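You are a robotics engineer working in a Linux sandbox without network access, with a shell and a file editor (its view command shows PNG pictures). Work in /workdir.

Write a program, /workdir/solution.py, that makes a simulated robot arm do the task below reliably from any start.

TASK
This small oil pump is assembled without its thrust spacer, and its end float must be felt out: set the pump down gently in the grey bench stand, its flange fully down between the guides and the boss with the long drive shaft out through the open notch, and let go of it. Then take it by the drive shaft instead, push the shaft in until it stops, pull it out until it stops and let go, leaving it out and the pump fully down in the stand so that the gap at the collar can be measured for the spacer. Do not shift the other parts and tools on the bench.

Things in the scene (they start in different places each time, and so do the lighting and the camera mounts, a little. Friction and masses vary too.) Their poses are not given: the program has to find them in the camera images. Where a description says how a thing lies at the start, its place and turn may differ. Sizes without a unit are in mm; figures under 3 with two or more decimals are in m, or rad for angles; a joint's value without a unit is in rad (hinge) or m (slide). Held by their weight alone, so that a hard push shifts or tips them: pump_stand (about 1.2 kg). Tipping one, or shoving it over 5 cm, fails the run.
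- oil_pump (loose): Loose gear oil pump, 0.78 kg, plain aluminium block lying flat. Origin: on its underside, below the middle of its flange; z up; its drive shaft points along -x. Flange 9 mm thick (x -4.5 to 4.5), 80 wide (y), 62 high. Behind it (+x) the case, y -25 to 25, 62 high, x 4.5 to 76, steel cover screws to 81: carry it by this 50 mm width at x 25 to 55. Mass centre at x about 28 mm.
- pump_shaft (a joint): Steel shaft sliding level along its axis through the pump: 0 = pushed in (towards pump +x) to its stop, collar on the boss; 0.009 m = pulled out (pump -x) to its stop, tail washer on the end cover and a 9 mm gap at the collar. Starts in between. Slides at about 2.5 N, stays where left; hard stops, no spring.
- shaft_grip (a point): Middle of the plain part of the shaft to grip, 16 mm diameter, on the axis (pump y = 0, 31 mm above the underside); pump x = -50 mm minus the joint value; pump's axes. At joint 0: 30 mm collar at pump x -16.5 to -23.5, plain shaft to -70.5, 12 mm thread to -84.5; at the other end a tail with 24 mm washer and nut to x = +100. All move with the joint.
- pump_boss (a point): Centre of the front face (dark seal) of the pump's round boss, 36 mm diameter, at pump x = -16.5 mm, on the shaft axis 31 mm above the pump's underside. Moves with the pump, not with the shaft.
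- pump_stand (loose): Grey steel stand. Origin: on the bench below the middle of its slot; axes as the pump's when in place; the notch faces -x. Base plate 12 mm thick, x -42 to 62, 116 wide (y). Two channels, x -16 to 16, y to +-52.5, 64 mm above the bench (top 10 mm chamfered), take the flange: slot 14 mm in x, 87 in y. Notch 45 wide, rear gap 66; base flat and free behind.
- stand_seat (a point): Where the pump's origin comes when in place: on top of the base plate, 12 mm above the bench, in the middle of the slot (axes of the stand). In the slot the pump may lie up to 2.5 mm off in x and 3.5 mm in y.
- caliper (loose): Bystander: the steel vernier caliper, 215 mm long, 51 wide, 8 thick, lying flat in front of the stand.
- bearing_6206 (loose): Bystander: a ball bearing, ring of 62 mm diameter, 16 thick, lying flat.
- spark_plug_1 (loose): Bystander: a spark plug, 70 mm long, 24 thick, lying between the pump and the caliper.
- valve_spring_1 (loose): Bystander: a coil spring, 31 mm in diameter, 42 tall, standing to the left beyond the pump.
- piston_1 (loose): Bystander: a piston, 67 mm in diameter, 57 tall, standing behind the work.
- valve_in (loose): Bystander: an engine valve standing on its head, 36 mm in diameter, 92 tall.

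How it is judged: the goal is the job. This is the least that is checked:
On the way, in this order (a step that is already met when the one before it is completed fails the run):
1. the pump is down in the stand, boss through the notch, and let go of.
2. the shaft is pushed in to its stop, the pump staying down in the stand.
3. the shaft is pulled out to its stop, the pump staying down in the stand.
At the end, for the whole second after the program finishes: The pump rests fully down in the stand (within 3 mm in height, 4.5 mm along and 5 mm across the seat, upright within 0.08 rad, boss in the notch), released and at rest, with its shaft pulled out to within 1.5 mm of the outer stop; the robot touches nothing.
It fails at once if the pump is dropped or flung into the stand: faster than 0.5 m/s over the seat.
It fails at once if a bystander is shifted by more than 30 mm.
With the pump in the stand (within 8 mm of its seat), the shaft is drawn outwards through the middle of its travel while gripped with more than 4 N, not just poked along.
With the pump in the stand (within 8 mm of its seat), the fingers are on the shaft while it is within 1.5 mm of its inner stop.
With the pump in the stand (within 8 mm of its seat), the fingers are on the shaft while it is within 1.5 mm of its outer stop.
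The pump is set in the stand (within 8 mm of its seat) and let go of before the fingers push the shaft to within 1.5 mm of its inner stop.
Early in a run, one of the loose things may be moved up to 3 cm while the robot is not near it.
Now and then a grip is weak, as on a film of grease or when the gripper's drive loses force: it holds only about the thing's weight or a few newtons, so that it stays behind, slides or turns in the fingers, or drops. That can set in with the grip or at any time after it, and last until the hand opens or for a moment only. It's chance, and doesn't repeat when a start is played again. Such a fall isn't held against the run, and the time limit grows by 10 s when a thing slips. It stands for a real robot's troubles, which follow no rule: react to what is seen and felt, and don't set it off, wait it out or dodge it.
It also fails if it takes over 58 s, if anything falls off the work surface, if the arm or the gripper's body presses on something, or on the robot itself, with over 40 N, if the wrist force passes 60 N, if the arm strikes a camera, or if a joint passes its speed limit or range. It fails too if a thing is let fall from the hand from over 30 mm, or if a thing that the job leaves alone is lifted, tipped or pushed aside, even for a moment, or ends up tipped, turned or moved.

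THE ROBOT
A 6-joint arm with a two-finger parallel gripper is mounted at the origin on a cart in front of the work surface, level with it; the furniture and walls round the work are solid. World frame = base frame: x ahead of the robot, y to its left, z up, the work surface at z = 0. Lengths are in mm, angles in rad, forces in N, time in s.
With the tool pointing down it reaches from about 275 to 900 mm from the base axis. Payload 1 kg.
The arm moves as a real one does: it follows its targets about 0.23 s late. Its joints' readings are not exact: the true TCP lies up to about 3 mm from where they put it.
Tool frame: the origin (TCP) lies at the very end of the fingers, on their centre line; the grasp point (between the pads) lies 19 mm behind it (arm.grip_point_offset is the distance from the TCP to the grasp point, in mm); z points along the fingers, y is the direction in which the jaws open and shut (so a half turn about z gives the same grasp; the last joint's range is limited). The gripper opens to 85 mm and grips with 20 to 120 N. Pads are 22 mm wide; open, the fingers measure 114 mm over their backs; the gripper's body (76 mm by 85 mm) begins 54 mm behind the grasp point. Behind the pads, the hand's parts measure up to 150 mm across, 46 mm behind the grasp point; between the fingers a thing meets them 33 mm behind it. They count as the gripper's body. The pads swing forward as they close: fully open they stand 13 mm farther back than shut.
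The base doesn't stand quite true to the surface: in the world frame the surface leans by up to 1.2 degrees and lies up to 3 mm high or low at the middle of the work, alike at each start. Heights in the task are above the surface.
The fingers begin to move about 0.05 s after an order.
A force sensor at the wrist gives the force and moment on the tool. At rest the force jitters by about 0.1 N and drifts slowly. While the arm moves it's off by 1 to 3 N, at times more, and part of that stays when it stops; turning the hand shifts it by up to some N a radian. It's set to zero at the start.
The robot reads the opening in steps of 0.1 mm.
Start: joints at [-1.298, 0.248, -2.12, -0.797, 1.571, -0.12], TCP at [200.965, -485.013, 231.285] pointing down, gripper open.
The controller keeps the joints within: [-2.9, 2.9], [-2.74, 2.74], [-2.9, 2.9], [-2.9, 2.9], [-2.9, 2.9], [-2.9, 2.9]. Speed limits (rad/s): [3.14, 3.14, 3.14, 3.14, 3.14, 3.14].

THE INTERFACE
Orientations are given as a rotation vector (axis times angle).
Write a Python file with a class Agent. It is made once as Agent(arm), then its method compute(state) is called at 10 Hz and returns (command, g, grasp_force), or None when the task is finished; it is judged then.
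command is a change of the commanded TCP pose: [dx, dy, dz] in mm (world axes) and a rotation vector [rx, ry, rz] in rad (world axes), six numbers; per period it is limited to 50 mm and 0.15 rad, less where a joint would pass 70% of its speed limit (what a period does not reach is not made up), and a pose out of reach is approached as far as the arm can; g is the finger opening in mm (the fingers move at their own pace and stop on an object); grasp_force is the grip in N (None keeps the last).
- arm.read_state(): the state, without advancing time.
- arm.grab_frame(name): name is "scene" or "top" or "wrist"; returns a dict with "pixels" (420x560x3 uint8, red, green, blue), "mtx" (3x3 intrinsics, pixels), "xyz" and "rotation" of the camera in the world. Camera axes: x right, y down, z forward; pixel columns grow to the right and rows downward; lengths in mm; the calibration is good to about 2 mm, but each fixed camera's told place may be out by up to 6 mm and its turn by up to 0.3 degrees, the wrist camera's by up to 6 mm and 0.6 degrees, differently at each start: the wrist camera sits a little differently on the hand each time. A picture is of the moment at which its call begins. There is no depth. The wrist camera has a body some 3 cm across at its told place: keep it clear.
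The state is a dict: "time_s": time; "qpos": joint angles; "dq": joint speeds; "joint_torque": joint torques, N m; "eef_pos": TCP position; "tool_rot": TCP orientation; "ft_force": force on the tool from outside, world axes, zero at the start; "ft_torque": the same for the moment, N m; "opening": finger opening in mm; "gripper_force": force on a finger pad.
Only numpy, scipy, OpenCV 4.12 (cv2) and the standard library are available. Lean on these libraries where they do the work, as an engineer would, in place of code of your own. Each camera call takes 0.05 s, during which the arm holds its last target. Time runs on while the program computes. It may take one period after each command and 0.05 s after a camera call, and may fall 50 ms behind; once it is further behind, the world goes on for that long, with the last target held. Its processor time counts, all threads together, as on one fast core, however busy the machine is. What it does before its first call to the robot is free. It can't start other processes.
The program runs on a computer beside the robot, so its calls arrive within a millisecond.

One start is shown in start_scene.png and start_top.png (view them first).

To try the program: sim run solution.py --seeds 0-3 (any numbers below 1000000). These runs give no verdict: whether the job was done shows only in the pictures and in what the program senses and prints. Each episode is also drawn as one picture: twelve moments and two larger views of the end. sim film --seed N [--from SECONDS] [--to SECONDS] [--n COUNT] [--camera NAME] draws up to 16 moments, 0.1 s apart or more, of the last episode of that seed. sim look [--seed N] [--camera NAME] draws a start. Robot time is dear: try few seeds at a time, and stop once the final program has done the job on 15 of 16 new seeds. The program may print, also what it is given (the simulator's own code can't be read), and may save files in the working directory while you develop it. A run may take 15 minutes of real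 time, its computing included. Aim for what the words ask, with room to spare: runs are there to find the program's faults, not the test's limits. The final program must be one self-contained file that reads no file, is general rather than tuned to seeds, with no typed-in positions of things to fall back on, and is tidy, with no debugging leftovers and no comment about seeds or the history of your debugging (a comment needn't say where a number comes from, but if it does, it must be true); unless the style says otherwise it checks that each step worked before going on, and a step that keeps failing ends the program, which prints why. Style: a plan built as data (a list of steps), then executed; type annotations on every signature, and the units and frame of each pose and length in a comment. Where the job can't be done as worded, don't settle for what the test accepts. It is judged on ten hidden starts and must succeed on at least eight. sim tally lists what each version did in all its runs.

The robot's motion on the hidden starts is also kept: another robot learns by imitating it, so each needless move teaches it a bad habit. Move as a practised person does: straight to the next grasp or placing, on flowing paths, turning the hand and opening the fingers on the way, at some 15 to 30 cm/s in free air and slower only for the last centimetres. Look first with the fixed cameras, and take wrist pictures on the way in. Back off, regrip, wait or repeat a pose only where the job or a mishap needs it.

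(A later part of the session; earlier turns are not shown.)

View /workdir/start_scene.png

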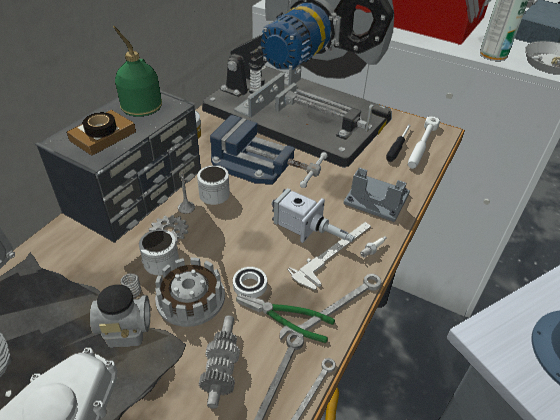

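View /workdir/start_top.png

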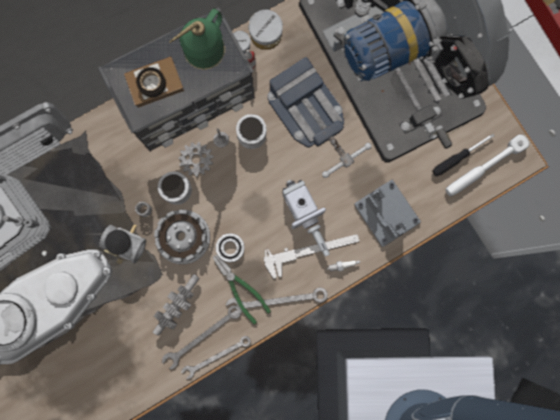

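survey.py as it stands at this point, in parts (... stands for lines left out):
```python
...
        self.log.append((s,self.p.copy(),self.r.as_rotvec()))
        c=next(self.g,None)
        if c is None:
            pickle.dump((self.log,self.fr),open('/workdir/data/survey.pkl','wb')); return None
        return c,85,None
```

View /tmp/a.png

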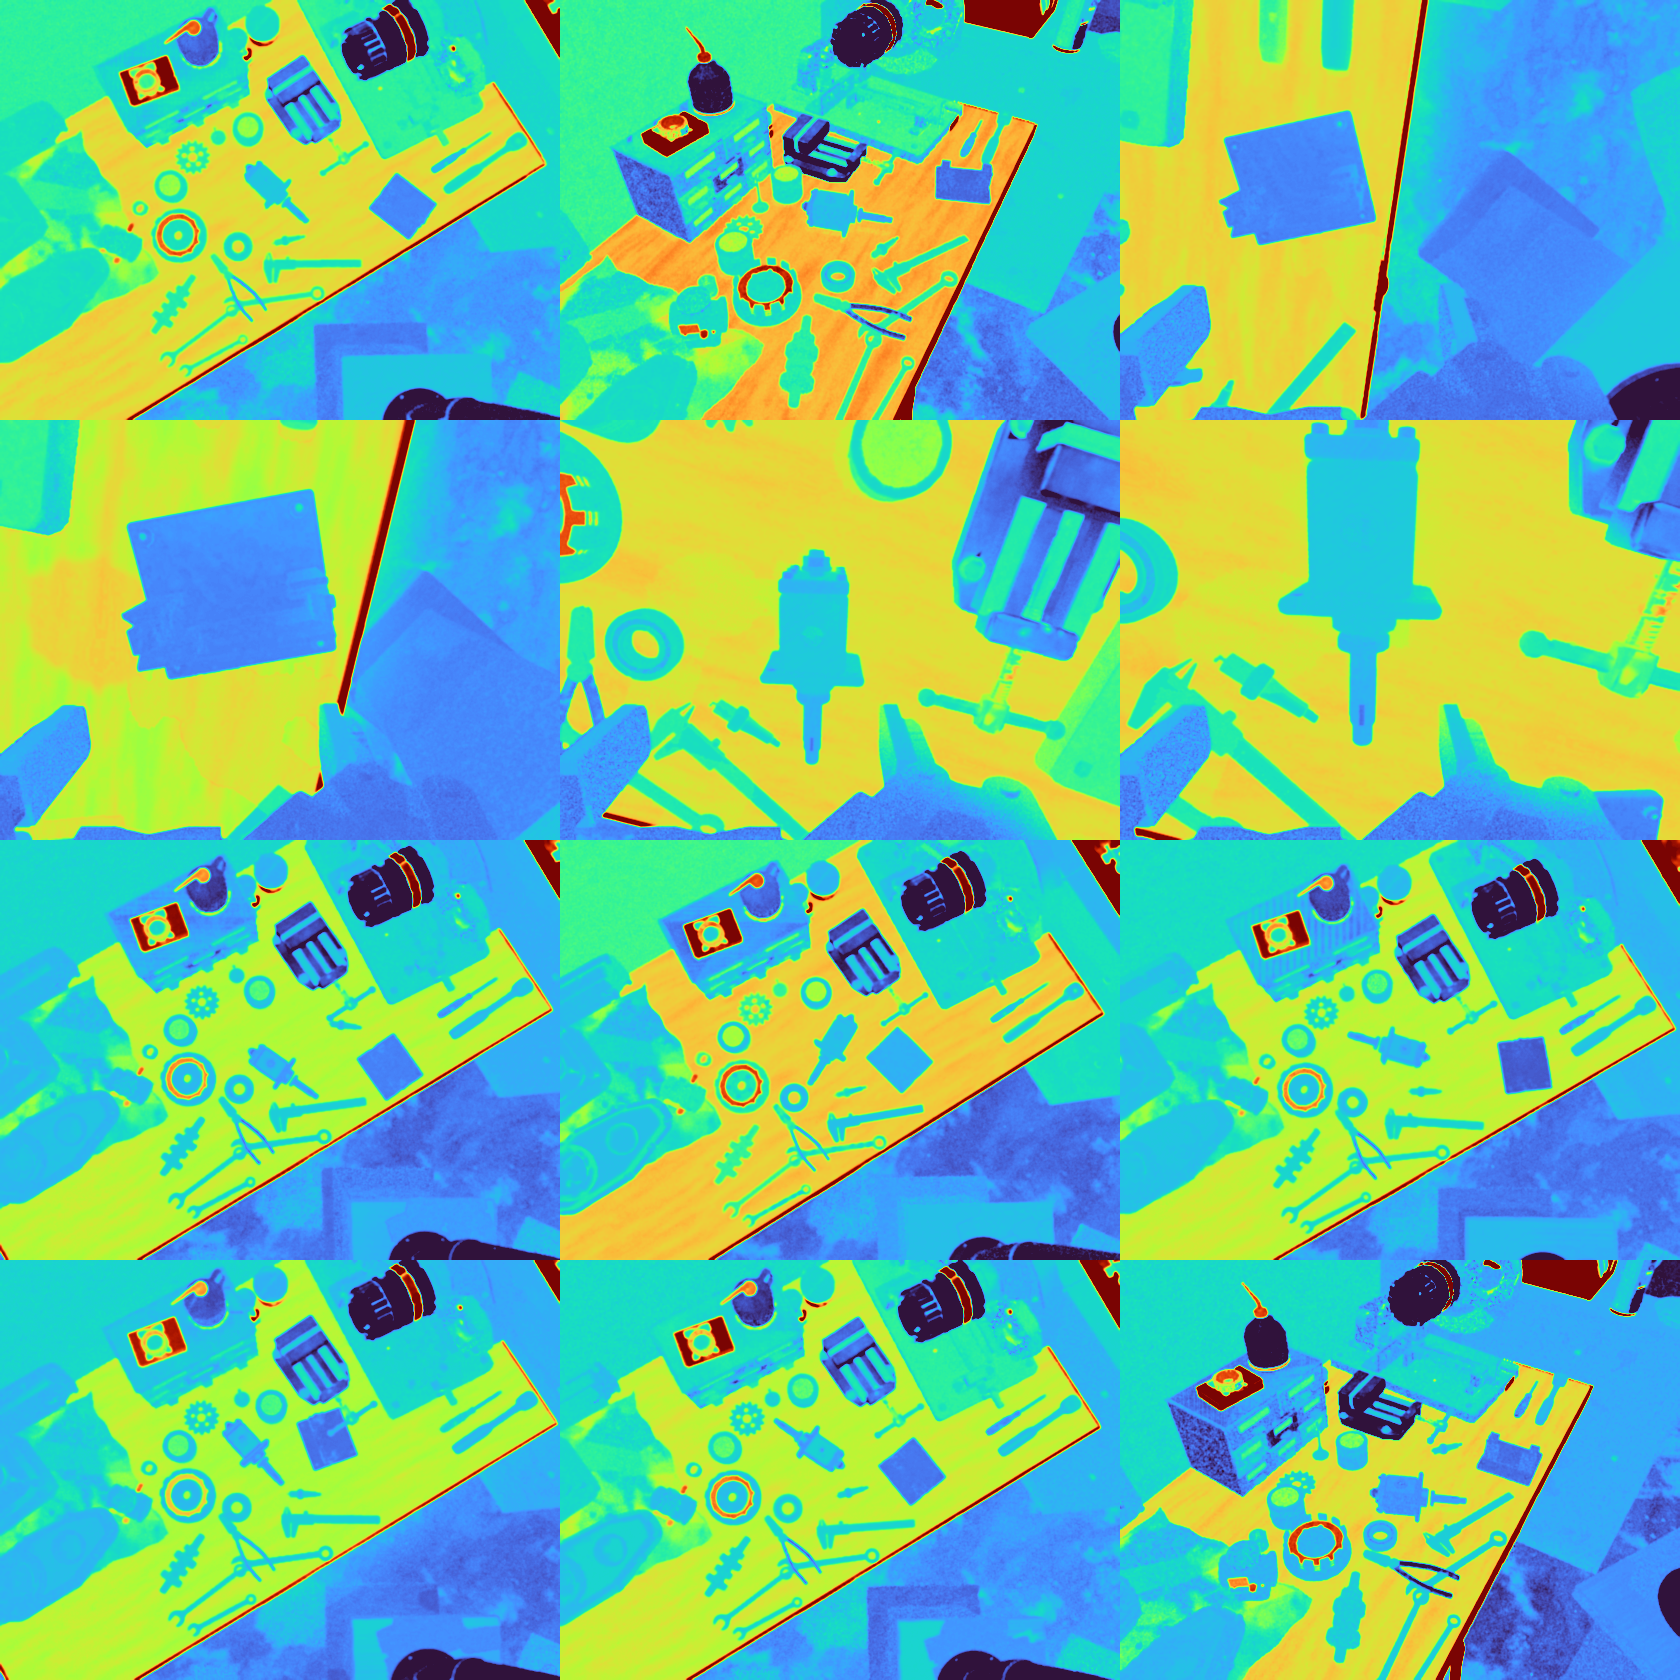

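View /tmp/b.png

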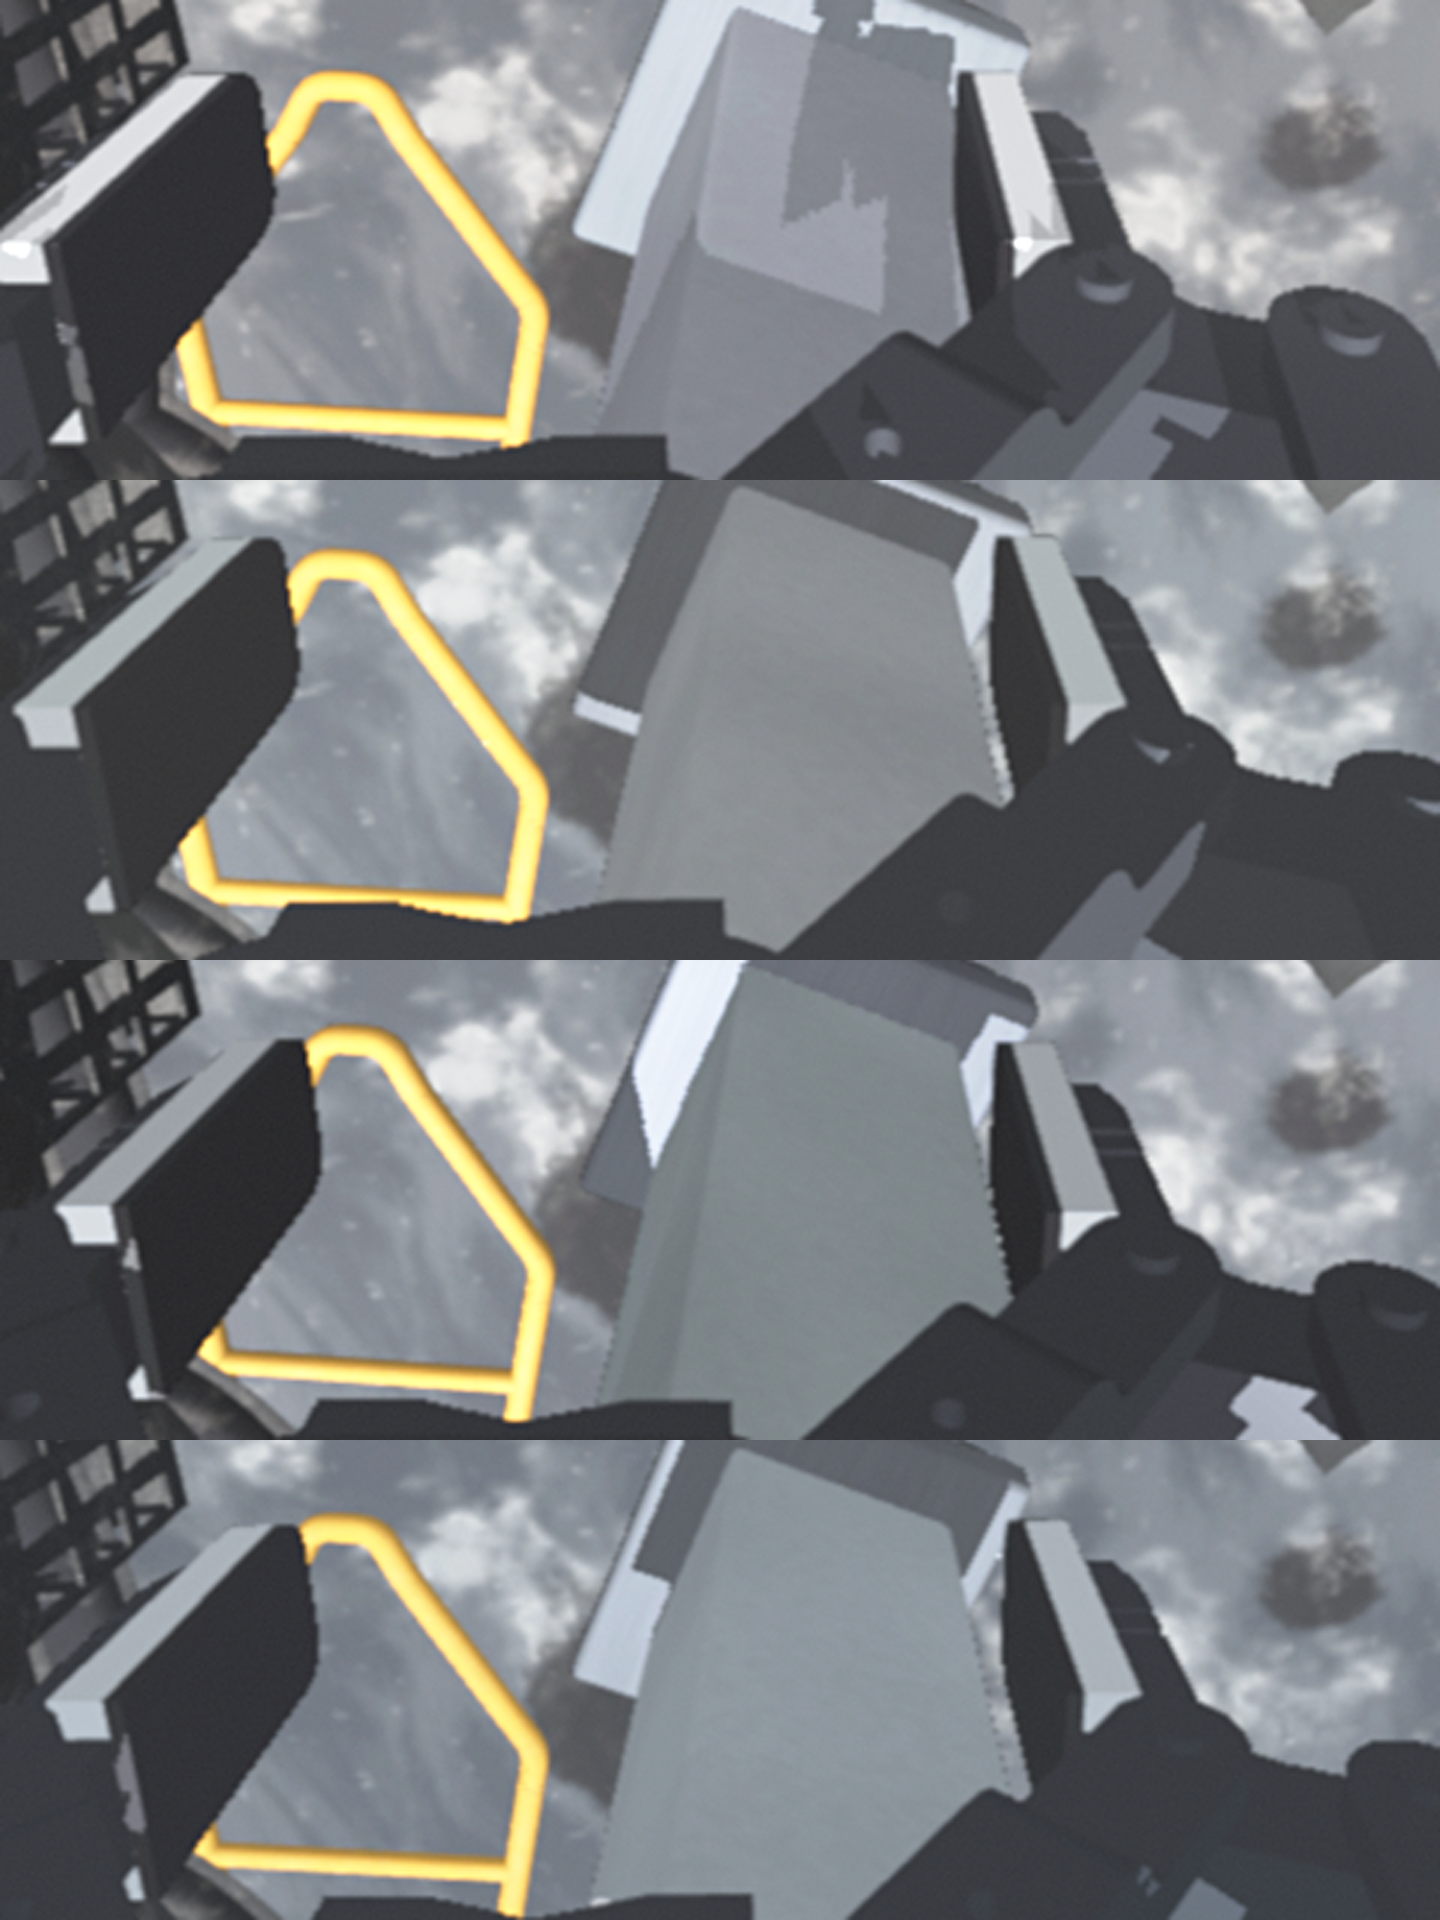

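```bash
cd /workdir; cat > p_vision.py <<'E'
"""Set the oil pump in its bench stand, then feel out the end float of its shaft.

Units are mm, rad, N and s. A "pose" is a 4x4 matrix; its comment names the frame it is given in.
World = robot base. Pump and stand frames are those of the task; the tool frame is at the TCP.

The parts are found by their grey outlines against the wooden bench: first in the fixed cameras,
then, on the way in, by the wrist camera, whose mount is calibrated in the same Kalman filter.
The seat and the shaft's two stops are found by feel.
"""
from __future__ import annotations

import copy
import itertools
from dataclasses import dataclass, field
from typing import Any, Callable, Generator, Optional, Sequence

import cv2
import numpy as np
from scipy.spatial.transform import Rotation

cv2.setNumThreads(1)

Array = np.ndarray


# ---------------------------------------------------------------------------------- geometry

def pose(xyz: Sequence[float] = (0, 0, 0), rotvec: Sequence[float] = (0, 0, 0)) -> Array:
    """Pose from a position (mm) and a rotation vector (rad), both in the parent frame."""
    matrix = np.eye(4)
    matrix[:3, :3] = cv2.Rodrigues(np.array(rotvec, float))[0]
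    matrix[:3, 3] = xyz
    return matrix


def rotvec_of(matrix: Array) -> Array:
    return Rotation.from_matrix(matrix[:3, :3]).as_rotvec()


def yaw_of(matrix: Array) -> float:
    """Heading of a pose's x axis about its parent's z axis, rad."""
    return float(np.arctan2(matrix[1, 0], matrix[0, 0]))


def wrap(angle: float) -> float:
    return (angle + np.pi) % (2 * np.pi) - np.pi


def apply(matrix: Array, points: Array) -> Array:
    return points @ matrix[:3, :3].T + matrix[:3, 3]


def project(mtx: Array, points: Array) -> Array:
    """Pixels of points given in mm in the camera frame."""
    return points[..., :2] / np.maximum(points[..., 2:], 10.0) * mtx[[0, 1], [0, 1]] + mtx[:2, 2]


inv = np.linalg.inv

# The bench top in the world (mm, rad): how the robot's cart stands to it.
BENCH = pose((500, 200, 0), (0, 0, 0))


def on_bench(x: float, y: float, yaw: float) -> Array:
    """World pose of a thing lying flat on the bench at world x, y (mm)."""
    return BENCH @ pose((x - BENCH[0, 3], y - BENCH[1, 3], 0), (0, 0, yaw))


# ------------------------------------------------------------- shapes (mm, each in its own frame)

@dataclass
class Piece:
    """A convex solid, or a flat dark mark on a top face."""
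    corners: Array          # mm, frame of the thing, with the shaft pushed in
    slides: bool = False    # moves with the pump's shaft
    mark: bool = False

    def at(self, travel: float) -> Array:
        """The corners with the shaft `travel` mm out."""
        return self.corners - (travel * self.slides, 0, 0)


def block(x: Sequence[float], y: Sequence[float], z: Sequence[float], rounding: float = 0.0) -> Array:
    """Corners of a box with rounded edges."""
    signs = np.array(list(itertools.product((-1, 1), repeat=3)))
    bounds = np.sort([x, y, z])
    cores = bounds.mean(1) + signs * (np.ptp(bounds, axis=1) / 2 - rounding)
    if not rounding:
        return cores
    fan = np.array(list(itertools.product((0.0, 1.0), repeat=3))[1:])
    fan *= rounding / np.linalg.norm(fan, axis=1, keepdims=True)
    return (cores[:, None] + signs[:, None] * fan).reshape(-1, 3)


RING = np.array([(np.cos(a), np.sin(a)) for a in np.linspace(0, 2 * np.pi, 24, endpoint=False)])
AXIS_HEIGHT = 31.0      # mm, shaft axis above the pump's underside
SEAT_HEIGHT = 12.0      # mm, top of the stand's base plate above the bench
GUIDE_HEIGHT = 64.0     # mm, top of the stand's guides above the bench
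END_FLOAT = 9.0         # mm, travel of the shaft between its stops


def rod(x: Sequence[float], diameter: float, y: float = 0.0, z: float = AXIS_HEIGHT) -> Array:
    """Corners of a cylinder along x."""
    return np.vstack([np.c_[np.full(len(RING), end), RING * diameter / 2 + (y, z)] for end in x])


def disc(x: float, y: float, z: float, diameter: float) -> Array:
    """Corners of a level circle."""
    return np.c_[RING * diameter / 2 + (x, y), np.full(len(RING), z)]


def guide(x: Sequence[float], y: Sequence[float], top_x: Sequence[float], top_y: Sequence[float]) -> Array:
    """Corners of one wall of the stand, chamfered at the top to `top_x`, `top_y`."""
    return np.vstack([block(x, y, (SEAT_HEIGHT, GUIDE_HEIGHT - 10)),
                      block(top_x, top_y, (GUIDE_HEIGHT - 10, GUIDE_HEIGHT))])


SHAPES = {
    "pump": [
        Piece(block((-4.5, 4.5), (-40, 40), (0, 62), 3.0)),                     # flange
        Piece(block((4.5, 66), (-25, 25), (0, 62), 4.0)),                       # case
        Piece(block((66, 76), (-25, 25), (0, 62), 2.0)),                        # end cover
        Piece(rod((-16.5, -4.5), 36)),                                          # boss
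        *[Piece(rod((76, 81), 8, y, z)) for y in (-18, 18) for z in (8, 31, 54)],   # cover screws
        Piece(rod((-23.5, -16.5), 30), slides=True),                            # collar
        Piece(rod((-70.5, 0), 16), slides=True),                                # plain shaft
        Piece(rod((-84.5, -70.5), 12), slides=True),                            # thread
        Piece(rod((70, 100), 12), slides=True),                                 # tail
        Piece(rod((85, 87), 24), slides=True),                                  # washer
        Piece(rod((87, 95), 21), slides=True),                                  # nut
        Piece(disc(36, 0, 62.5, 17), mark=True),                                # oil port
        Piece(block((-69, -54), (-2.2, 2.2), (39, 39)), slides=True, mark=True),    # keyway
    ],
    "stand": [
        Piece(block((-42, 62), (-58, 58), (0, SEAT_HEIGHT), 2.0)),              # base plate
        *[Piece(guide(x, side * np.array(y), top_x, side * np.array(top_y)))
          for side in (-1, 1)
          for x, y, top_x, top_y in (((-16, -7), (22.5, 52.5), (-16, -14), (22.5, 52.5)),
                                     ((7, 16), (33, 52.5), (14, 16), (33, 52.5)),
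                                     ((-7, 7), (43.5, 52.5), (-7, 7), (50.5, 52.5)))],
        *[Piece(disc(x, y, 15, 5), mark=True) for x in (-33, 53) for y in (-49, 49)],   # screw sockets
    ],
    # Finger pads in the tool frame, with the hand fully open.
    "pads": [Piece(block((-11, 11), (side * 42.7, side * 50.2), (-50.5, -13), 1.0)) for side in (-1, 1)],
}


# ------------------------------------------------------------------------------------ vision

class Picture:
    """One camera frame, with a map of where the bare wood of the bench shows."""

    def __init__(self, camera: str, frame: dict, tool: Array) -> None:
        self.camera = camera
        self.mtx = np.array(frame["mtx"], float)
        self.told = pose(frame["xyz"], frame["rotation"])   # camera pose in the world, as reported
        self.tool = tool                                    # tool pose in the world at that moment
        self.rgb = frame["pixels"].astype(np.float32)
        red, _, blue = cv2.split(cv2.GaussianBlur(self.rgb, (0, 0), 0.7))
        warmth = (red - blue) / (red + blue + 10)           # nearly the same in light and in shadow
        warm = warmth[::4, ::4]
        warm = warm[(warm > 0.07) & (warm < 0.25)]
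        level = float(np.median(warm)) if warm.size > 200 else 0.14
        self.wood = np.clip((warmth - level + 0.11) / 0.09, 0, 1)   # 0 = metal, 1 = wood


def sample(image: Array, pixels: Array) -> Array:
    return cv2.remap(image, pixels.astype(np.float32), None, cv2.INTER_LINEAR, borderMode=cv2.BORDER_REPLICATE)


def paint(canvas: Array, pixels: Array, value: float) -> None:
    """Fill the convex hull of some pixel positions."""
    hull = cv2.convexHull(np.round(np.clip(pixels, -4000, 4000) * 8).astype(np.int32))
    cv2.fillConvexPoly(canvas, hull, value, shift=3)


@dataclass
class Edges:
    """Points on the expected outline of one thing in one picture."""
    points: Array       # mm, frame of the thing, with the shaft pushed in
    slides: Array       # whether each point moves with the shaft
    marks: Array        # whether each point is on the rim of a dark mark
    pixels: Array       # where each point is expected in the picture
    normals: Array      # outward unit normals in the picture

    def pick(self, keep: Array) -> Edges:
        return Edges(*(column[keep] for column in vars(self).values()))


def trace(piece: Piece, pixels: Array, spacing: float) -> Optional[Edges]:
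    """Points every `spacing` pixels round the outline of one piece."""
    hull = cv2.convexHull(pixels.astype(np.float32), returnPoints=False).ravel()
    loop = np.append(hull, hull[0])
    sides = np.diff(pixels[loop], axis=0)
    lengths = np.hypot(*sides.T) + 1e-9
    ends = np.cumsum(lengths)
    if not 12 < ends[-1] < 4000:
        return None
    along = np.arange(spacing / 2, ends[-1], spacing)
    side = np.searchsorted(ends, along)
    back = ((ends[side] - along) / lengths[side])[:, None]
    first, last = loop[side], loop[side + 1]
    return Edges(piece.corners[first] * back + piece.corners[last] * (1 - back),
                 np.full(len(side), piece.slides), np.full(len(side), piece.mark),
                 pixels[first] * back + pixels[last] * (1 - back),
                 sides[side, ::-1] * (1, -1) / lengths[side, None])


def find_edges(picture: Picture, edges: Edges, reach: int) -> tuple[Array, Array, Array]:
    """Search `reach` pixels along each normal for metal meeting wood, or for the rim of a mark.

    Returns the offsets (pixels), where an edge was found, and where one ought to have shown.
    """
    steps = np.arange(-reach - 2, reach + 3)
    lines = edges.pixels[:, None] + edges.normals[:, None] * steps[:, None]
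    wood, rgb = sample(picture.wood, lines), sample(picture.rgb, lines)
    light = np.log(rgb.mean(2) + 10)
    signal = np.where(edges.marks[:, None], light * 2.5, wood)
    rise = np.minimum(signal[:, 4:] - signal[:, :-4], 1.5) + 0.3 * (signal[:, 3:-1] - signal[:, 1:-3])
    best = np.argmax(rise * (1 - 0.4 * (steps[2:-2] / reach) ** 2), axis=1)
    rows = np.arange(len(best))
    # The edge is where the colour is half way between those on its two sides.
    window = rgb[rows[:, None], best[:, None] + np.arange(5)]
    change = window[:, 4] - window[:, 0]
    share = np.einsum("nkc,nc->nk", window - window[:, :1], change) / ((change ** 2).sum(1)[:, None] + 1)
    offsets = steps[best + 2] + 1.5 - np.clip(share[:, 1:4], 0, 1).sum(1)
    found = rise[rows, best] > 0.7
    return offsets, found, ~edges.marks & (wood[:, reach + 4:].max(1) > 0.6)


def match_outline(picture: Picture, camera: Array, name: str, guess: Array,
                  span: float, turns: Array, cell: float) -> list[tuple[float, Array]]:
    """Slide a thing's silhouette over the bench within `span` mm of `guess`, in steps of `cell` mm.

    `camera` and `guess` are world poses. Returns the best (score, world pose) for each of `turns`.
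    """
    height = AXIS_HEIGHT if name == "pump" else SEAT_HEIGHT     # mm, plane the picture is mapped onto
    half = int(125 / cell)                                      # cells, half the template's width
    margin = int(span / cell)
    size = 2 * (half + margin) + 1
    corner = -(half + margin) * cell
    to_camera = inv(camera) @ guess @ pose((corner, corner, height))
    homography = picture.mtx @ (to_camera[:3, [0, 1, 3]] * (cell, cell, 1))
    wood = cv2.warpPerspective(picture.wood, homography, (size, size), flags=cv2.INTER_LINEAR | cv2.WARP_INVERSE_MAP)
    eye = apply(inv(guess), camera[:3, 3])                      # mm, frame of the guess
    band = cv2.getStructuringElement(cv2.MORPH_ELLIPSE, (2 * int(9 / cell) + 1,) * 2)
    matches = []
    for turn in turns:
        spin = pose(rotvec=(0, 0, turn))
        inside = np.zeros((2 * half + 1,) * 2, np.float32)
        for piece in SHAPES[name]:
            rays = apply(spin, piece.at(END_FLOAT / 2)) - eye
            paint(inside, (eye[:2] + rays[:, :2] * (height - eye[2]) / rays[:, 2:]) / cell + half, 1.0)
        outside = cv2.dilate(inside, band) - inside
        inside -= 0.7 * cv2.erode(inside, band)
        scores = cv2.matchTemplate(wood, outside / outside.sum() - inside / inside.sum(), cv2.TM_CCORR)
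        _, score, _, spot = cv2.minMaxLoc(scores)
        matches.append((score, guess @ pose((*(np.array(spot) - margin) * cell, 0)) @ spin))
    return matches


class World:
    """Kalman filter over the cameras' mounting errors, the pump, the stand and the shaft's travel.

    Each pose has six error terms in its own frame: three in mm, then three in rad.
    """

    SLOTS = {name: slice(6 * i, 6 * i + 6) for i, name in enumerate(("wrist", "top", "scene", "pump", "stand"))}
    TRAVEL = 30             # index of the shaft's travel
    EDGE_NOISE = 2.0        # pixels; generous, as neighbouring edge points err together

    def __init__(self) -> None:
        # Cameras: true pose in the frame of the reported one. Things: in the world, or in the tool if held.
        self.poses = {name: np.eye(4) for name in self.SLOTS}
        self.held = False
        self.travel = END_FLOAT / 2     # mm, shaft out from its inner stop
        self.cov = np.diag(np.square([3.5] * 3 + [0.006] * 3 + ([3.5] * 3 + [0.003] * 3) * 2 + [1.0] * 12 + [3.0]))

    def forget(self, index: slice, sigmas: Sequence[float]) -> None:
        """Start some terms afresh, with the given standard deviations."""
        self.cov[index, :] = self.cov[:, index] = 0
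        self.cov[index, index] = np.diag(np.square(sigmas))

    def loosen(self, name: str, sigmas: Sequence[float]) -> None:
        """Allow for a thing having moved by about `sigmas`."""
        self.cov[self.SLOTS[name], self.SLOTS[name]] += np.diag(np.square(sigmas))

    def forget_travel(self) -> None:
        self.forget(slice(self.TRAVEL, self.TRAVEL + 1), [3.0])

    def put(self, name: str, where: Array) -> None:
        """Take a thing to rest at about the world pose `where`."""
        self.poses[name] = where
        self.forget(self.SLOTS[name], [8, 8, 2, 0.004, 0.004, 0.1])

    def camera(self, picture: Picture) -> Array:
        """Best estimate of the camera's world pose."""
        return picture.told @ self.poses[picture.camera]

    def where(self, name: str, tool: Array) -> Array:
        """World pose of a thing, given the tool's."""
        if name == "pads":
            return tool
        return tool @ self.poses[name] if name == "pump" and self.held else self.poses[name]

    def outlines(self, picture: Picture, names: Sequence[str]) -> dict[str, Edges]:
        """The parts of the things' outlines that should show against the bench, and their marks."""
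        covered = np.zeros(picture.wood.shape, np.uint8)
        spacing = 5.0 if picture.camera == "wrist" else 3.0
        traced: dict[str, list[Edges]] = {}
        for name in SHAPES if picture.camera == "wrist" else names:
            to_camera = inv(self.camera(picture)) @ self.where(name, picture.tool)
            for piece in SHAPES[name] if name in names or name != "pads" else ():
                pixels = project(picture.mtx, apply(to_camera, piece.at(self.travel)))
                paint(covered, pixels, 1)
                if name in names and (picture.camera == "wrist" or not piece.mark):
                    if edges := trace(piece, pixels, spacing / 2 if piece.mark else spacing):
                        traced.setdefault(name, []).append(edges)
        result = {}
        for name, parts in traced.items():
            edges = Edges(*map(np.concatenate, zip(*(vars(part).values() for part in parts))))
            edges = edges.pick(((edges.pixels > 6) & (edges.pixels < np.array(covered.shape[::-1]) - 7)).all(1))
            beyond = np.round(edges.pixels + 2.5 * edges.normals).astype(int)
            edges = edges.pick(edges.marks | (covered[beyond[:, 1], beyond[:, 0]] == 0))
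            if len(edges.points):
                result[name] = edges
        return result

    def misfit(self, picture: Picture, name: str, edges: Edges) -> tuple[Array, Array]:
        """How far the model's points lie outside `edges.pixels`, and the Jacobian of that."""
        to_camera = inv(self.camera(picture)) @ self.where(name, picture.tool)
        points = edges.points - np.outer(edges.slides, (self.travel, 0, 0))
        seen = apply(to_camera, points)
        slope = edges.normals * picture.mtx[0, 0] / seen[:, 2:]
        slope = np.c_[slope, -(slope * seen[:, :2]).sum(1) / seen[:, 2]]
        jacobian = np.zeros((len(points), len(self.cov)))
        jacobian[:, self.SLOTS[picture.camera]] = -np.c_[slope, np.cross(seen, slope)]
        if name != "pads":
            slope = slope @ to_camera[:3, :3]
            jacobian[:, self.SLOTS[name]] = np.c_[slope, np.cross(points, slope)]
            jacobian[:, self.TRAVEL] = -slope[:, 0] * edges.slides
        return ((project(picture.mtx, seen) - edges.pixels) * edges.normals).sum(1), jacobian

    def fitted(self, picture: Picture, names: Sequence[str],
               reaches: Sequence[int]) -> tuple[World, dict[str, tuple[int, float]]]:
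        """A copy updated from one picture, searching `reaches` pixels for edges in successive passes.

        Also returns, for each thing, the number of outline points that fit and their share of those
        that ought to show.
        """
        new = copy.deepcopy(self)
        prior = inv(self.cov)
        shift = np.zeros(len(prior))
        quality = {name: (0, 0.0) for name in names}
        for reach in reaches:
            matched, due = {}, {}
            for name, edges in new.outlines(picture, names).items():
                offsets, found, expected = find_edges(picture, edges, reach)
                edges.pixels = edges.pixels + edges.normals * offsets[:, None]
                matched[name], due[name] = edges.pick(found), (expected | found & ~edges.marks).sum()
            if not matched:
                return self, quality
            for scale in (reach / 2, reach / 4):
                errors, jacobians = zip(*(new.misfit(picture, *item) for item in matched.items()))
                error, jacobian = np.concatenate(errors), np.vstack(jacobians)
                weighted = jacobian.T / (1 + (error / scale) ** 2) ** 2 / self.EDGE_NOISE ** 2
                new.cov = inv(prior + weighted @ jacobian)
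                shift -= new.cov @ (weighted @ error + prior @ shift)
                for name, slot in self.SLOTS.items():
                    new.poses[name] = self.poses[name] @ pose(*shift[slot].reshape(2, 3))
                new.travel = self.travel + shift[self.TRAVEL]
        for name, edges in matched.items():
            count = int(((np.abs(new.misfit(picture, name, edges)[0]) < 1.5) & ~edges.marks).sum())
            quality[name] = (count, count / max(due[name], 1))
        return new, quality

    def shading_match(self, picture: Picture, name: str) -> float:
        """Correlation of the picture with the thing drawn with bright tops and dark sides."""
        to_camera = inv(self.camera(picture)) @ self.poses[name]
        drawing = np.zeros(picture.wood.shape, np.uint8)
        solids = [piece.at(self.travel) for piece in SHAPES[name] if not piece.mark]
        for corners in sorted(solids, key=lambda c: (c[:, 2].max() > SEAT_HEIGHT, -apply(to_camera, c)[:, 2].mean())):
            pixels = project(picture.mtx, apply(to_camera, corners))
            paint(drawing, pixels, 1)
            paint(drawing, pixels[corners[:, 2] > corners[:, 2].max() - 2], 2)
        inside = cv2.erode(drawing, np.ones((3, 3))) > 0
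        if inside.sum() < 50 or np.ptp(drawing[inside]) == 0:
            return 0.0
        return float(np.corrcoef(drawing[inside], picture.rgb[inside].mean(1))[0, 1])
E
cat > /tmp/t1.py <<'E'
import sys;sys.path.insert(0,'/workdir')
import pickle,time
from p_vision import *
np.set_printoptions(precision=2,suppress=True,linewidth=200)
log,fr=pickle.load(open('/workdir/data/survey.pkl','rb'))
def pic(f): return Picture(f['name'],f,pose(f['state']['eef_pos'],f['state']['tool_rot']))
def show(w,p,names,k=2):
    im=cv2.resize(p.rgb[...,::-1].astype('u1'),None,fx=k,fy=k,interpolation=cv2.INTER_CUBIC)
    for n,e in w.outlines(p,names).items():
        for q,m in zip(e.pixels,e.marks): cv2.circle(im,tuple(np.round((q+.5)*k-.5).astype(int)),1,(0,255,0) if m else (0,0,255),-1)
    return im
def d(T): return np.r_[T[:3,3],np.degrees(Rotation.from_matrix(T[:3,:3]).as_euler('zyx')[::-1])]
if __name__=='__main__':
    w=World();top,sc=pic(fr[0]),pic(fr[1])
    for n in ('pump','stand'):
        t=time.time()
        m=match_outline(top,top.told,n,on_bench(500,200,0),350,np.radians(np.arange(0,360,10)),4.)
        m.sort(key=lambda a:-a[0]);print(time.time()-t)
        best=[]
        for s,T in m[:8]:
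            v=copy.deepcopy(w);v.put(n,T)
            v,q=v.fitted(top,[n],(5,3));v,q2=v.fitted(sc,[n],(8,4,3))
            sh=v.shading_match(sc,n),v.shading_match(top,n)
            print(n,round(s,2),d(T),d(v.poses[n]),q,q2,sh);best.append((q[n][1]+q2[n][1]+sh[0],v))
        w=max(best,key=lambda a:a[0])[1]
    ws={}
    for i,f in enumerate(fr):
        if f['name']!='wrist' or i<9: continue
        t=time.process_time();p=pic(f)
        for n in('pump','stand'): w.loosen(n,[.3,.3,.3,.001,.001,.001])
        w,q=w.fitted(p,['pump','stand'],(14,7,3,3))
        print(i,round(time.process_time()-t,3),d(w.poses['wrist']),d(w.poses['pump']),d(w.poses['stand']),round(w.travel,1),{k:(a,round(float(b),2)) for k,(a,b) in q.items()});ws[i]=w
    pickle.dump(ws,open('/tmp/ws.pkl','wb'))
    ims=[show(ws[i],pic(fr[i]),['pump','stand','pads']) for i in (13,26,27,33)]
    cv2.imwrite('/tmp/a.png',np.vstack([np.hstack(ims[:2]),np.hstack(ims[2:])]))
E
python /tmp/t1.py
```

View /tmp/a.png

```text
0.029610157012939453
pump 0.65 [504. 304.   0.  -0.   0.  50.] [505.38 302.25   0.05   0.    -0.02  46.05] {'pump': (73, np.float64(0.8795180722891566))} {'pump': (88, np.float64(0.946236559139785))} (0.7246170494697762, 0.4711163782029305)
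pump 0.55 [504. 304.   0.  -0.   0.  40.] [505.67 302.08   0.03  -0.01   0.    45.25] {'pump': (71, np.float64(0.8987341772151899))} {'pump': (90, np.float64(0.9574468085106383))} (0.7269997861622151, 0.4291827540126849)
pump 0.41 [ 548.  352.    0.   -0.    0. -130.] [ 549.68  352.21    0.33   -0.01    0.   -130.61] {'pump': (23, np.float64(0.30666666666666664))} {'pump': (33, np.float64(0.4342105263157895))} (0.5585411853729577, 0.340754025975976)
pump 0.41 [ 552.  352.    0.   -0.    0. -140.] [ 555.53  350.38    0.36   -0.01    0.   -139.81] {'pump': (23, np.float64(0.32857142857142857))} {'pump': (42, np.float64(0.5753424657534246))} (0.6149490154844754, 0.3689245079617065)
pump 0.4 [ 548.  360.    0.   -0.    0. -120.] [ 549.34  357.44    0.26    0.     -0.   -123.65] {'pump': (19, np.float64(0.2676056338028169))} {'pump': (31, np.float64(0.3974358974358974))} (0.5445829893899117, 0.3513809279233554)
pump 0.39 [ 560.  348.    0.   -0.    0. -150.] [ 561.37  346.07    0.21   -0.      0.   -149.82] {'pump': (27, np.float64(0.40298507462686567))} {'pump': (28, np.float64(0.4117647058823529))} (0.5940856927059087, 0.19352010350933888)
pump 0.37 [516. 296.   0.  -0.   0.  60.] [508.52 299.89  -0.27   0.04  -0.04  46.97] {'pump': (19, np.float64(0.2835820895522388))} {'pump': (92, np.float64(0.9484536082474226))} (0.7102028785319278, 0.42262366416666997)
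pump 0.36 [504. 316.   0.  -0.   0.  30.] [502.94 310.94   0.17  -0.01   0.01  36.12] {'pump': (21, np.float64(0.3))} {'pump': (38, np.float64(0.4418604651162791))} (0.5587217502415522, 0.22828407759743685)
0.020264863967895508
stand 0.86 [484.  20.   0.  -0.   0. 140.] [484.29  20.4   -0.38  -0.01  -0.01 139.94] {'stand': (74, np.float64(1.0))} {'stand': (59, np.float64(0.6704545454545454))} (0.22099133321552275, 0.001218170959915829)
stand 0.83 [468.  32.   0.  -0.   0. -40.] [469.21  33.03  -0.39  -0.01  -0.01 -39.92] {'stand': (74, np.float64(1.0))} {'stand': (77, np.float64(0.9746835443037974))} (0.675438729694077, 0.6472247020094899)
stand 0.65 [484.  20.   0.  -0.   0. 150.] [484.71  20.31  -0.54  -0.    -0.01 142.44] {'stand': (71, np.float64(0.9594594594594594))} {'stand': (56, np.float64(0.6511627906976745))} (0.2081114478979259, 0.008445718973725964)
stand 0.64 [468.  36.   0.  -0.   0. -50.] [468.78  33.82  -0.36  -0.02   0.   -41.8 ] {'stand': (71, np.float64(0.9594594594594594))} {'stand': (78, np.float64(0.9512195121951219))} (0.6779692909764355, 0.612188123668524)
stand 0.64 [468.  32.   0.  -0.   0. -30.] [469.48  32.55  -0.63  -0.    -0.01 -37.93] {'stand': (71, np.float64(0.9594594594594594))} {'stand': (75, np.float64(0.9868421052631579))} (0.6685821677611519, 0.6306618098167991)
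stand 0.64 [480.  20.   0.  -0.   0. 130.] [482.87  19.65  -0.27  -0.01   0.   137.36] {'stand': (65, np.float64(0.8552631578947368))} {'stand': (60, np.float64(0.6593406593406593))} (0.22701516651437478, -0.0013927005654263992)
stand 0.56 [ 488.   32.    0.   -0.    0. -130.] [ 490.16   34.87   -0.29   -0.     -0.   -130.  ] {'stand': (32, np.float64(0.5161290322580645))} {'stand': (29, np.float64(0.5087719298245614))} (-0.08041957855645633, -0.1492355585916245)
stand 0.54 [476.  16.   0.  -0.   0.  50.] [478.04  19.3   -0.44  -0.    -0.    50.18] {'stand': (32, np.float64(0.5423728813559322))} {'stand': (31, np.float64(0.5961538461538461))} (-0.19842073364047752, -0.20513100751467414)
9 0.021 [ 1.59  1.62  3.66  0.    0.22 -0.03] [507.83 300.8    1.11  -0.03   0.02  45.18] [471.81  31.48  -0.39  -0.    -0.01 -39.72] 3.8 {'pump': (6, 0.75), 'stand': (106, 1.0)}
10 0.02 [ 1.45  1.11  3.82  0.02  0.26 -0.15] [507.46 300.59   1.28  -0.03   0.02  45.15] [471.52  31.    -0.5    0.    -0.01 -39.62] 3.8 {'pump': (14, 0.82), 'stand': (105, 1.0)}
11 0.018 [ 1.42  1.03  3.64  0.03  0.31 -0.23] [507.3  300.62   1.28  -0.04   0.02  45.04] [471.18  30.94  -0.58   0.02  -0.02 -39.53] 4.0 {'pump': (31, 0.82), 'stand': (103, 1.0)}
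12 0.018 [ 1.3   1.1   3.44  0.04  0.36 -0.23] [507.15 300.5    1.24  -0.04   0.02  45.  ] [471.03  30.94  -0.62   0.04  -0.03 -39.51] 4.0 {'pump': (4, 0.2), 'stand': (103, 0.95)}
13 0.017 [ 1.11  1.86  2.79  0.23  0.43 -0.19] [507.4  299.97   1.03  -0.04   0.01  45.02] [471.37  30.2   -0.97  -0.01  -0.08 -39.51] 4.0 {'pump': (0, 0.0), 'stand': (153, 0.94)}
16 0.016 [ 1.09  1.85  2.69  0.24  0.44 -0.19] [507.4  299.95   1.03  -0.04   0.01  45.02] [471.41  30.14  -1.17  -0.02  -0.09 -39.52] 4.0 {'pump': (0, 0.0), 'stand': (154, 0.94)}
17 0.017 [ 1.53  0.68  2.31  0.24  0.45 -0.2 ] [507.81 298.88   0.93  -0.04   0.01  45.03] [471.63  28.82  -1.16  -0.    -0.12 -39.52] 4.1 {'pump': (0, 0.0), 'stand': (143, 0.96)}
18 0.018 [ 2.13 -0.87  1.92  0.25  0.41 -0.22] [508.5  297.57   0.79  -0.03   0.01  45.04] [472.32  27.24  -1.01   0.01  -0.13 -39.5 ] 4.1 {'pump': (0, 0.0), 'stand': (139, 0.99)}
19 0.019 [ 2.42 -1.58  1.73  0.28  0.38 -0.22] [509.16 296.83   0.68  -0.03   0.01  45.06] [472.82  26.51  -0.91   0.03  -0.16 -39.51] 4.2 {'pump': (4, 0.11), 'stand': (121, 1.0)}
20 0.02 [ 1.94 -1.57  1.25  0.37  0.38 -0.23] [510.62 295.08   0.17  -0.11   0.12  44.28] [473.34  26.75  -0.55   0.01  -0.25 -39.5 ] 3.6 {'pump': (8, 0.07), 'stand': (99, 0.99)}
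21 0.019 [ 1.97 -1.83  1.28  0.36  0.39 -0.21] [511.02 294.49   0.38  -0.1    0.11  44.29] [473.33  26.63  -0.66   0.03  -0.24 -39.51] 3.6 {'pump': (11, 0.1), 'stand': (59, 0.97)}
22 0.018 [ 2.02 -2.01  1.28  0.35  0.39 -0.19] [511.1  294.03   0.61  -0.06   0.12  44.24] [473.41  26.55  -0.74   0.03  -0.23 -39.53] 3.5 {'pump': (15, 0.14), 'stand': (0, 0.0)}
23 0.016 [ 2.04 -2.09  1.28  0.34  0.39 -0.19] [511.02 293.86   0.67  -0.06   0.11  44.21] [473.44  26.5   -0.74   0.03  -0.23 -39.53] 3.4 {'pump': (11, 0.08), 'stand': (0, 0.0)}
26 0.019 [ 1.88 -2.24  1.19  0.33  0.43 -0.22] [511.3  293.62   0.48  -0.06   0.15  44.24] [473.32  26.39  -0.68   0.02  -0.21 -39.49] 3.5 {'pump': (29, 0.3), 'stand': (23, 0.92)}
27 0.019 [ 2.88 -2.81  1.15  0.3   0.38 -0.06] [512.48 292.95   0.66  -0.18   0.13  44.21] [473.45  25.75  -1.01   0.01  -0.18 -39.65] 3.8 {'pump': (28, 0.24), 'stand': (0, 0.0)}
28 0.016 [ 3.   -2.77  1.13  0.3   0.39 -0.02] [512.62 292.66   0.45  -0.24   0.16  44.31] [473.39  25.61  -0.96  -0.    -0.17 -39.69] 3.8 {'pump': (32, 0.25), 'stand': (0, 0.0)}
29 0.018 [ 2.99 -2.78  1.11  0.3   0.39 -0.01] [512.69 292.5    0.31  -0.29   0.18  44.41] [473.38  25.57  -0.94  -0.01  -0.17 -39.7 ] 3.8 {'pump': (34, 0.26), 'stand': (0, 0.0)}
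30 0.017 [ 2.98 -2.79  1.08  0.3   0.4   0.  ] [512.77 292.35   0.18  -0.32   0.18  44.45] [473.4   25.54  -0.92  -0.02  -0.16 -39.71] 3.8 {'pump': (37, 0.32), 'stand': (0, 0.0)}
31 0.017 [ 2.99 -2.78  1.08  0.3   0.4   0.  ] [512.73 292.3    0.12  -0.31   0.19  44.47] [473.39  25.53  -0.92  -0.02  -0.16 -39.71] 3.8 {'pump': (27, 0.24), 'stand': (0, 0.0)}
32 0.02 [ 2.94 -2.96  1.03  0.31  0.39 -0.03] [512.79 292.34  -0.06  -0.3    0.18  44.54] [473.99  26.06  -1.2   -0.02  -0.16 -39.68] 3.9 {'pump': (29, 0.23), 'stand': (38, 0.97)}
33 0.019 [ 3.04 -3.07  1.07  0.3   0.37 -0.06] [512.83 292.36  -0.18  -0.29   0.17  44.61] [474.32  26.04  -1.93   0.08  -0.17 -39.63] 3.9 {'pump': (16, 0.28), 'stand': (96, 0.99)}
34 0.019 [ 3.02 -3.15  1.1   0.28  0.36 -0.08] [512.83 292.36  -0.14  -0.3    0.17  44.62] [474.5   26.01  -1.79   0.13  -0.13 -39.62] 3.9 {'pump': (0, 0.0), 'stand': (130, 0.98)}
35 0.018 [ 3.05 -3.23  1.12  0.27  0.35 -0.09] [512.82 292.37  -0.15  -0.31   0.16  44.63] [474.53  25.89  -1.59   0.18  -0.12 -39.61] 3.9 {'pump': (0, 0.0), 'stand': (135, 0.99)}
```

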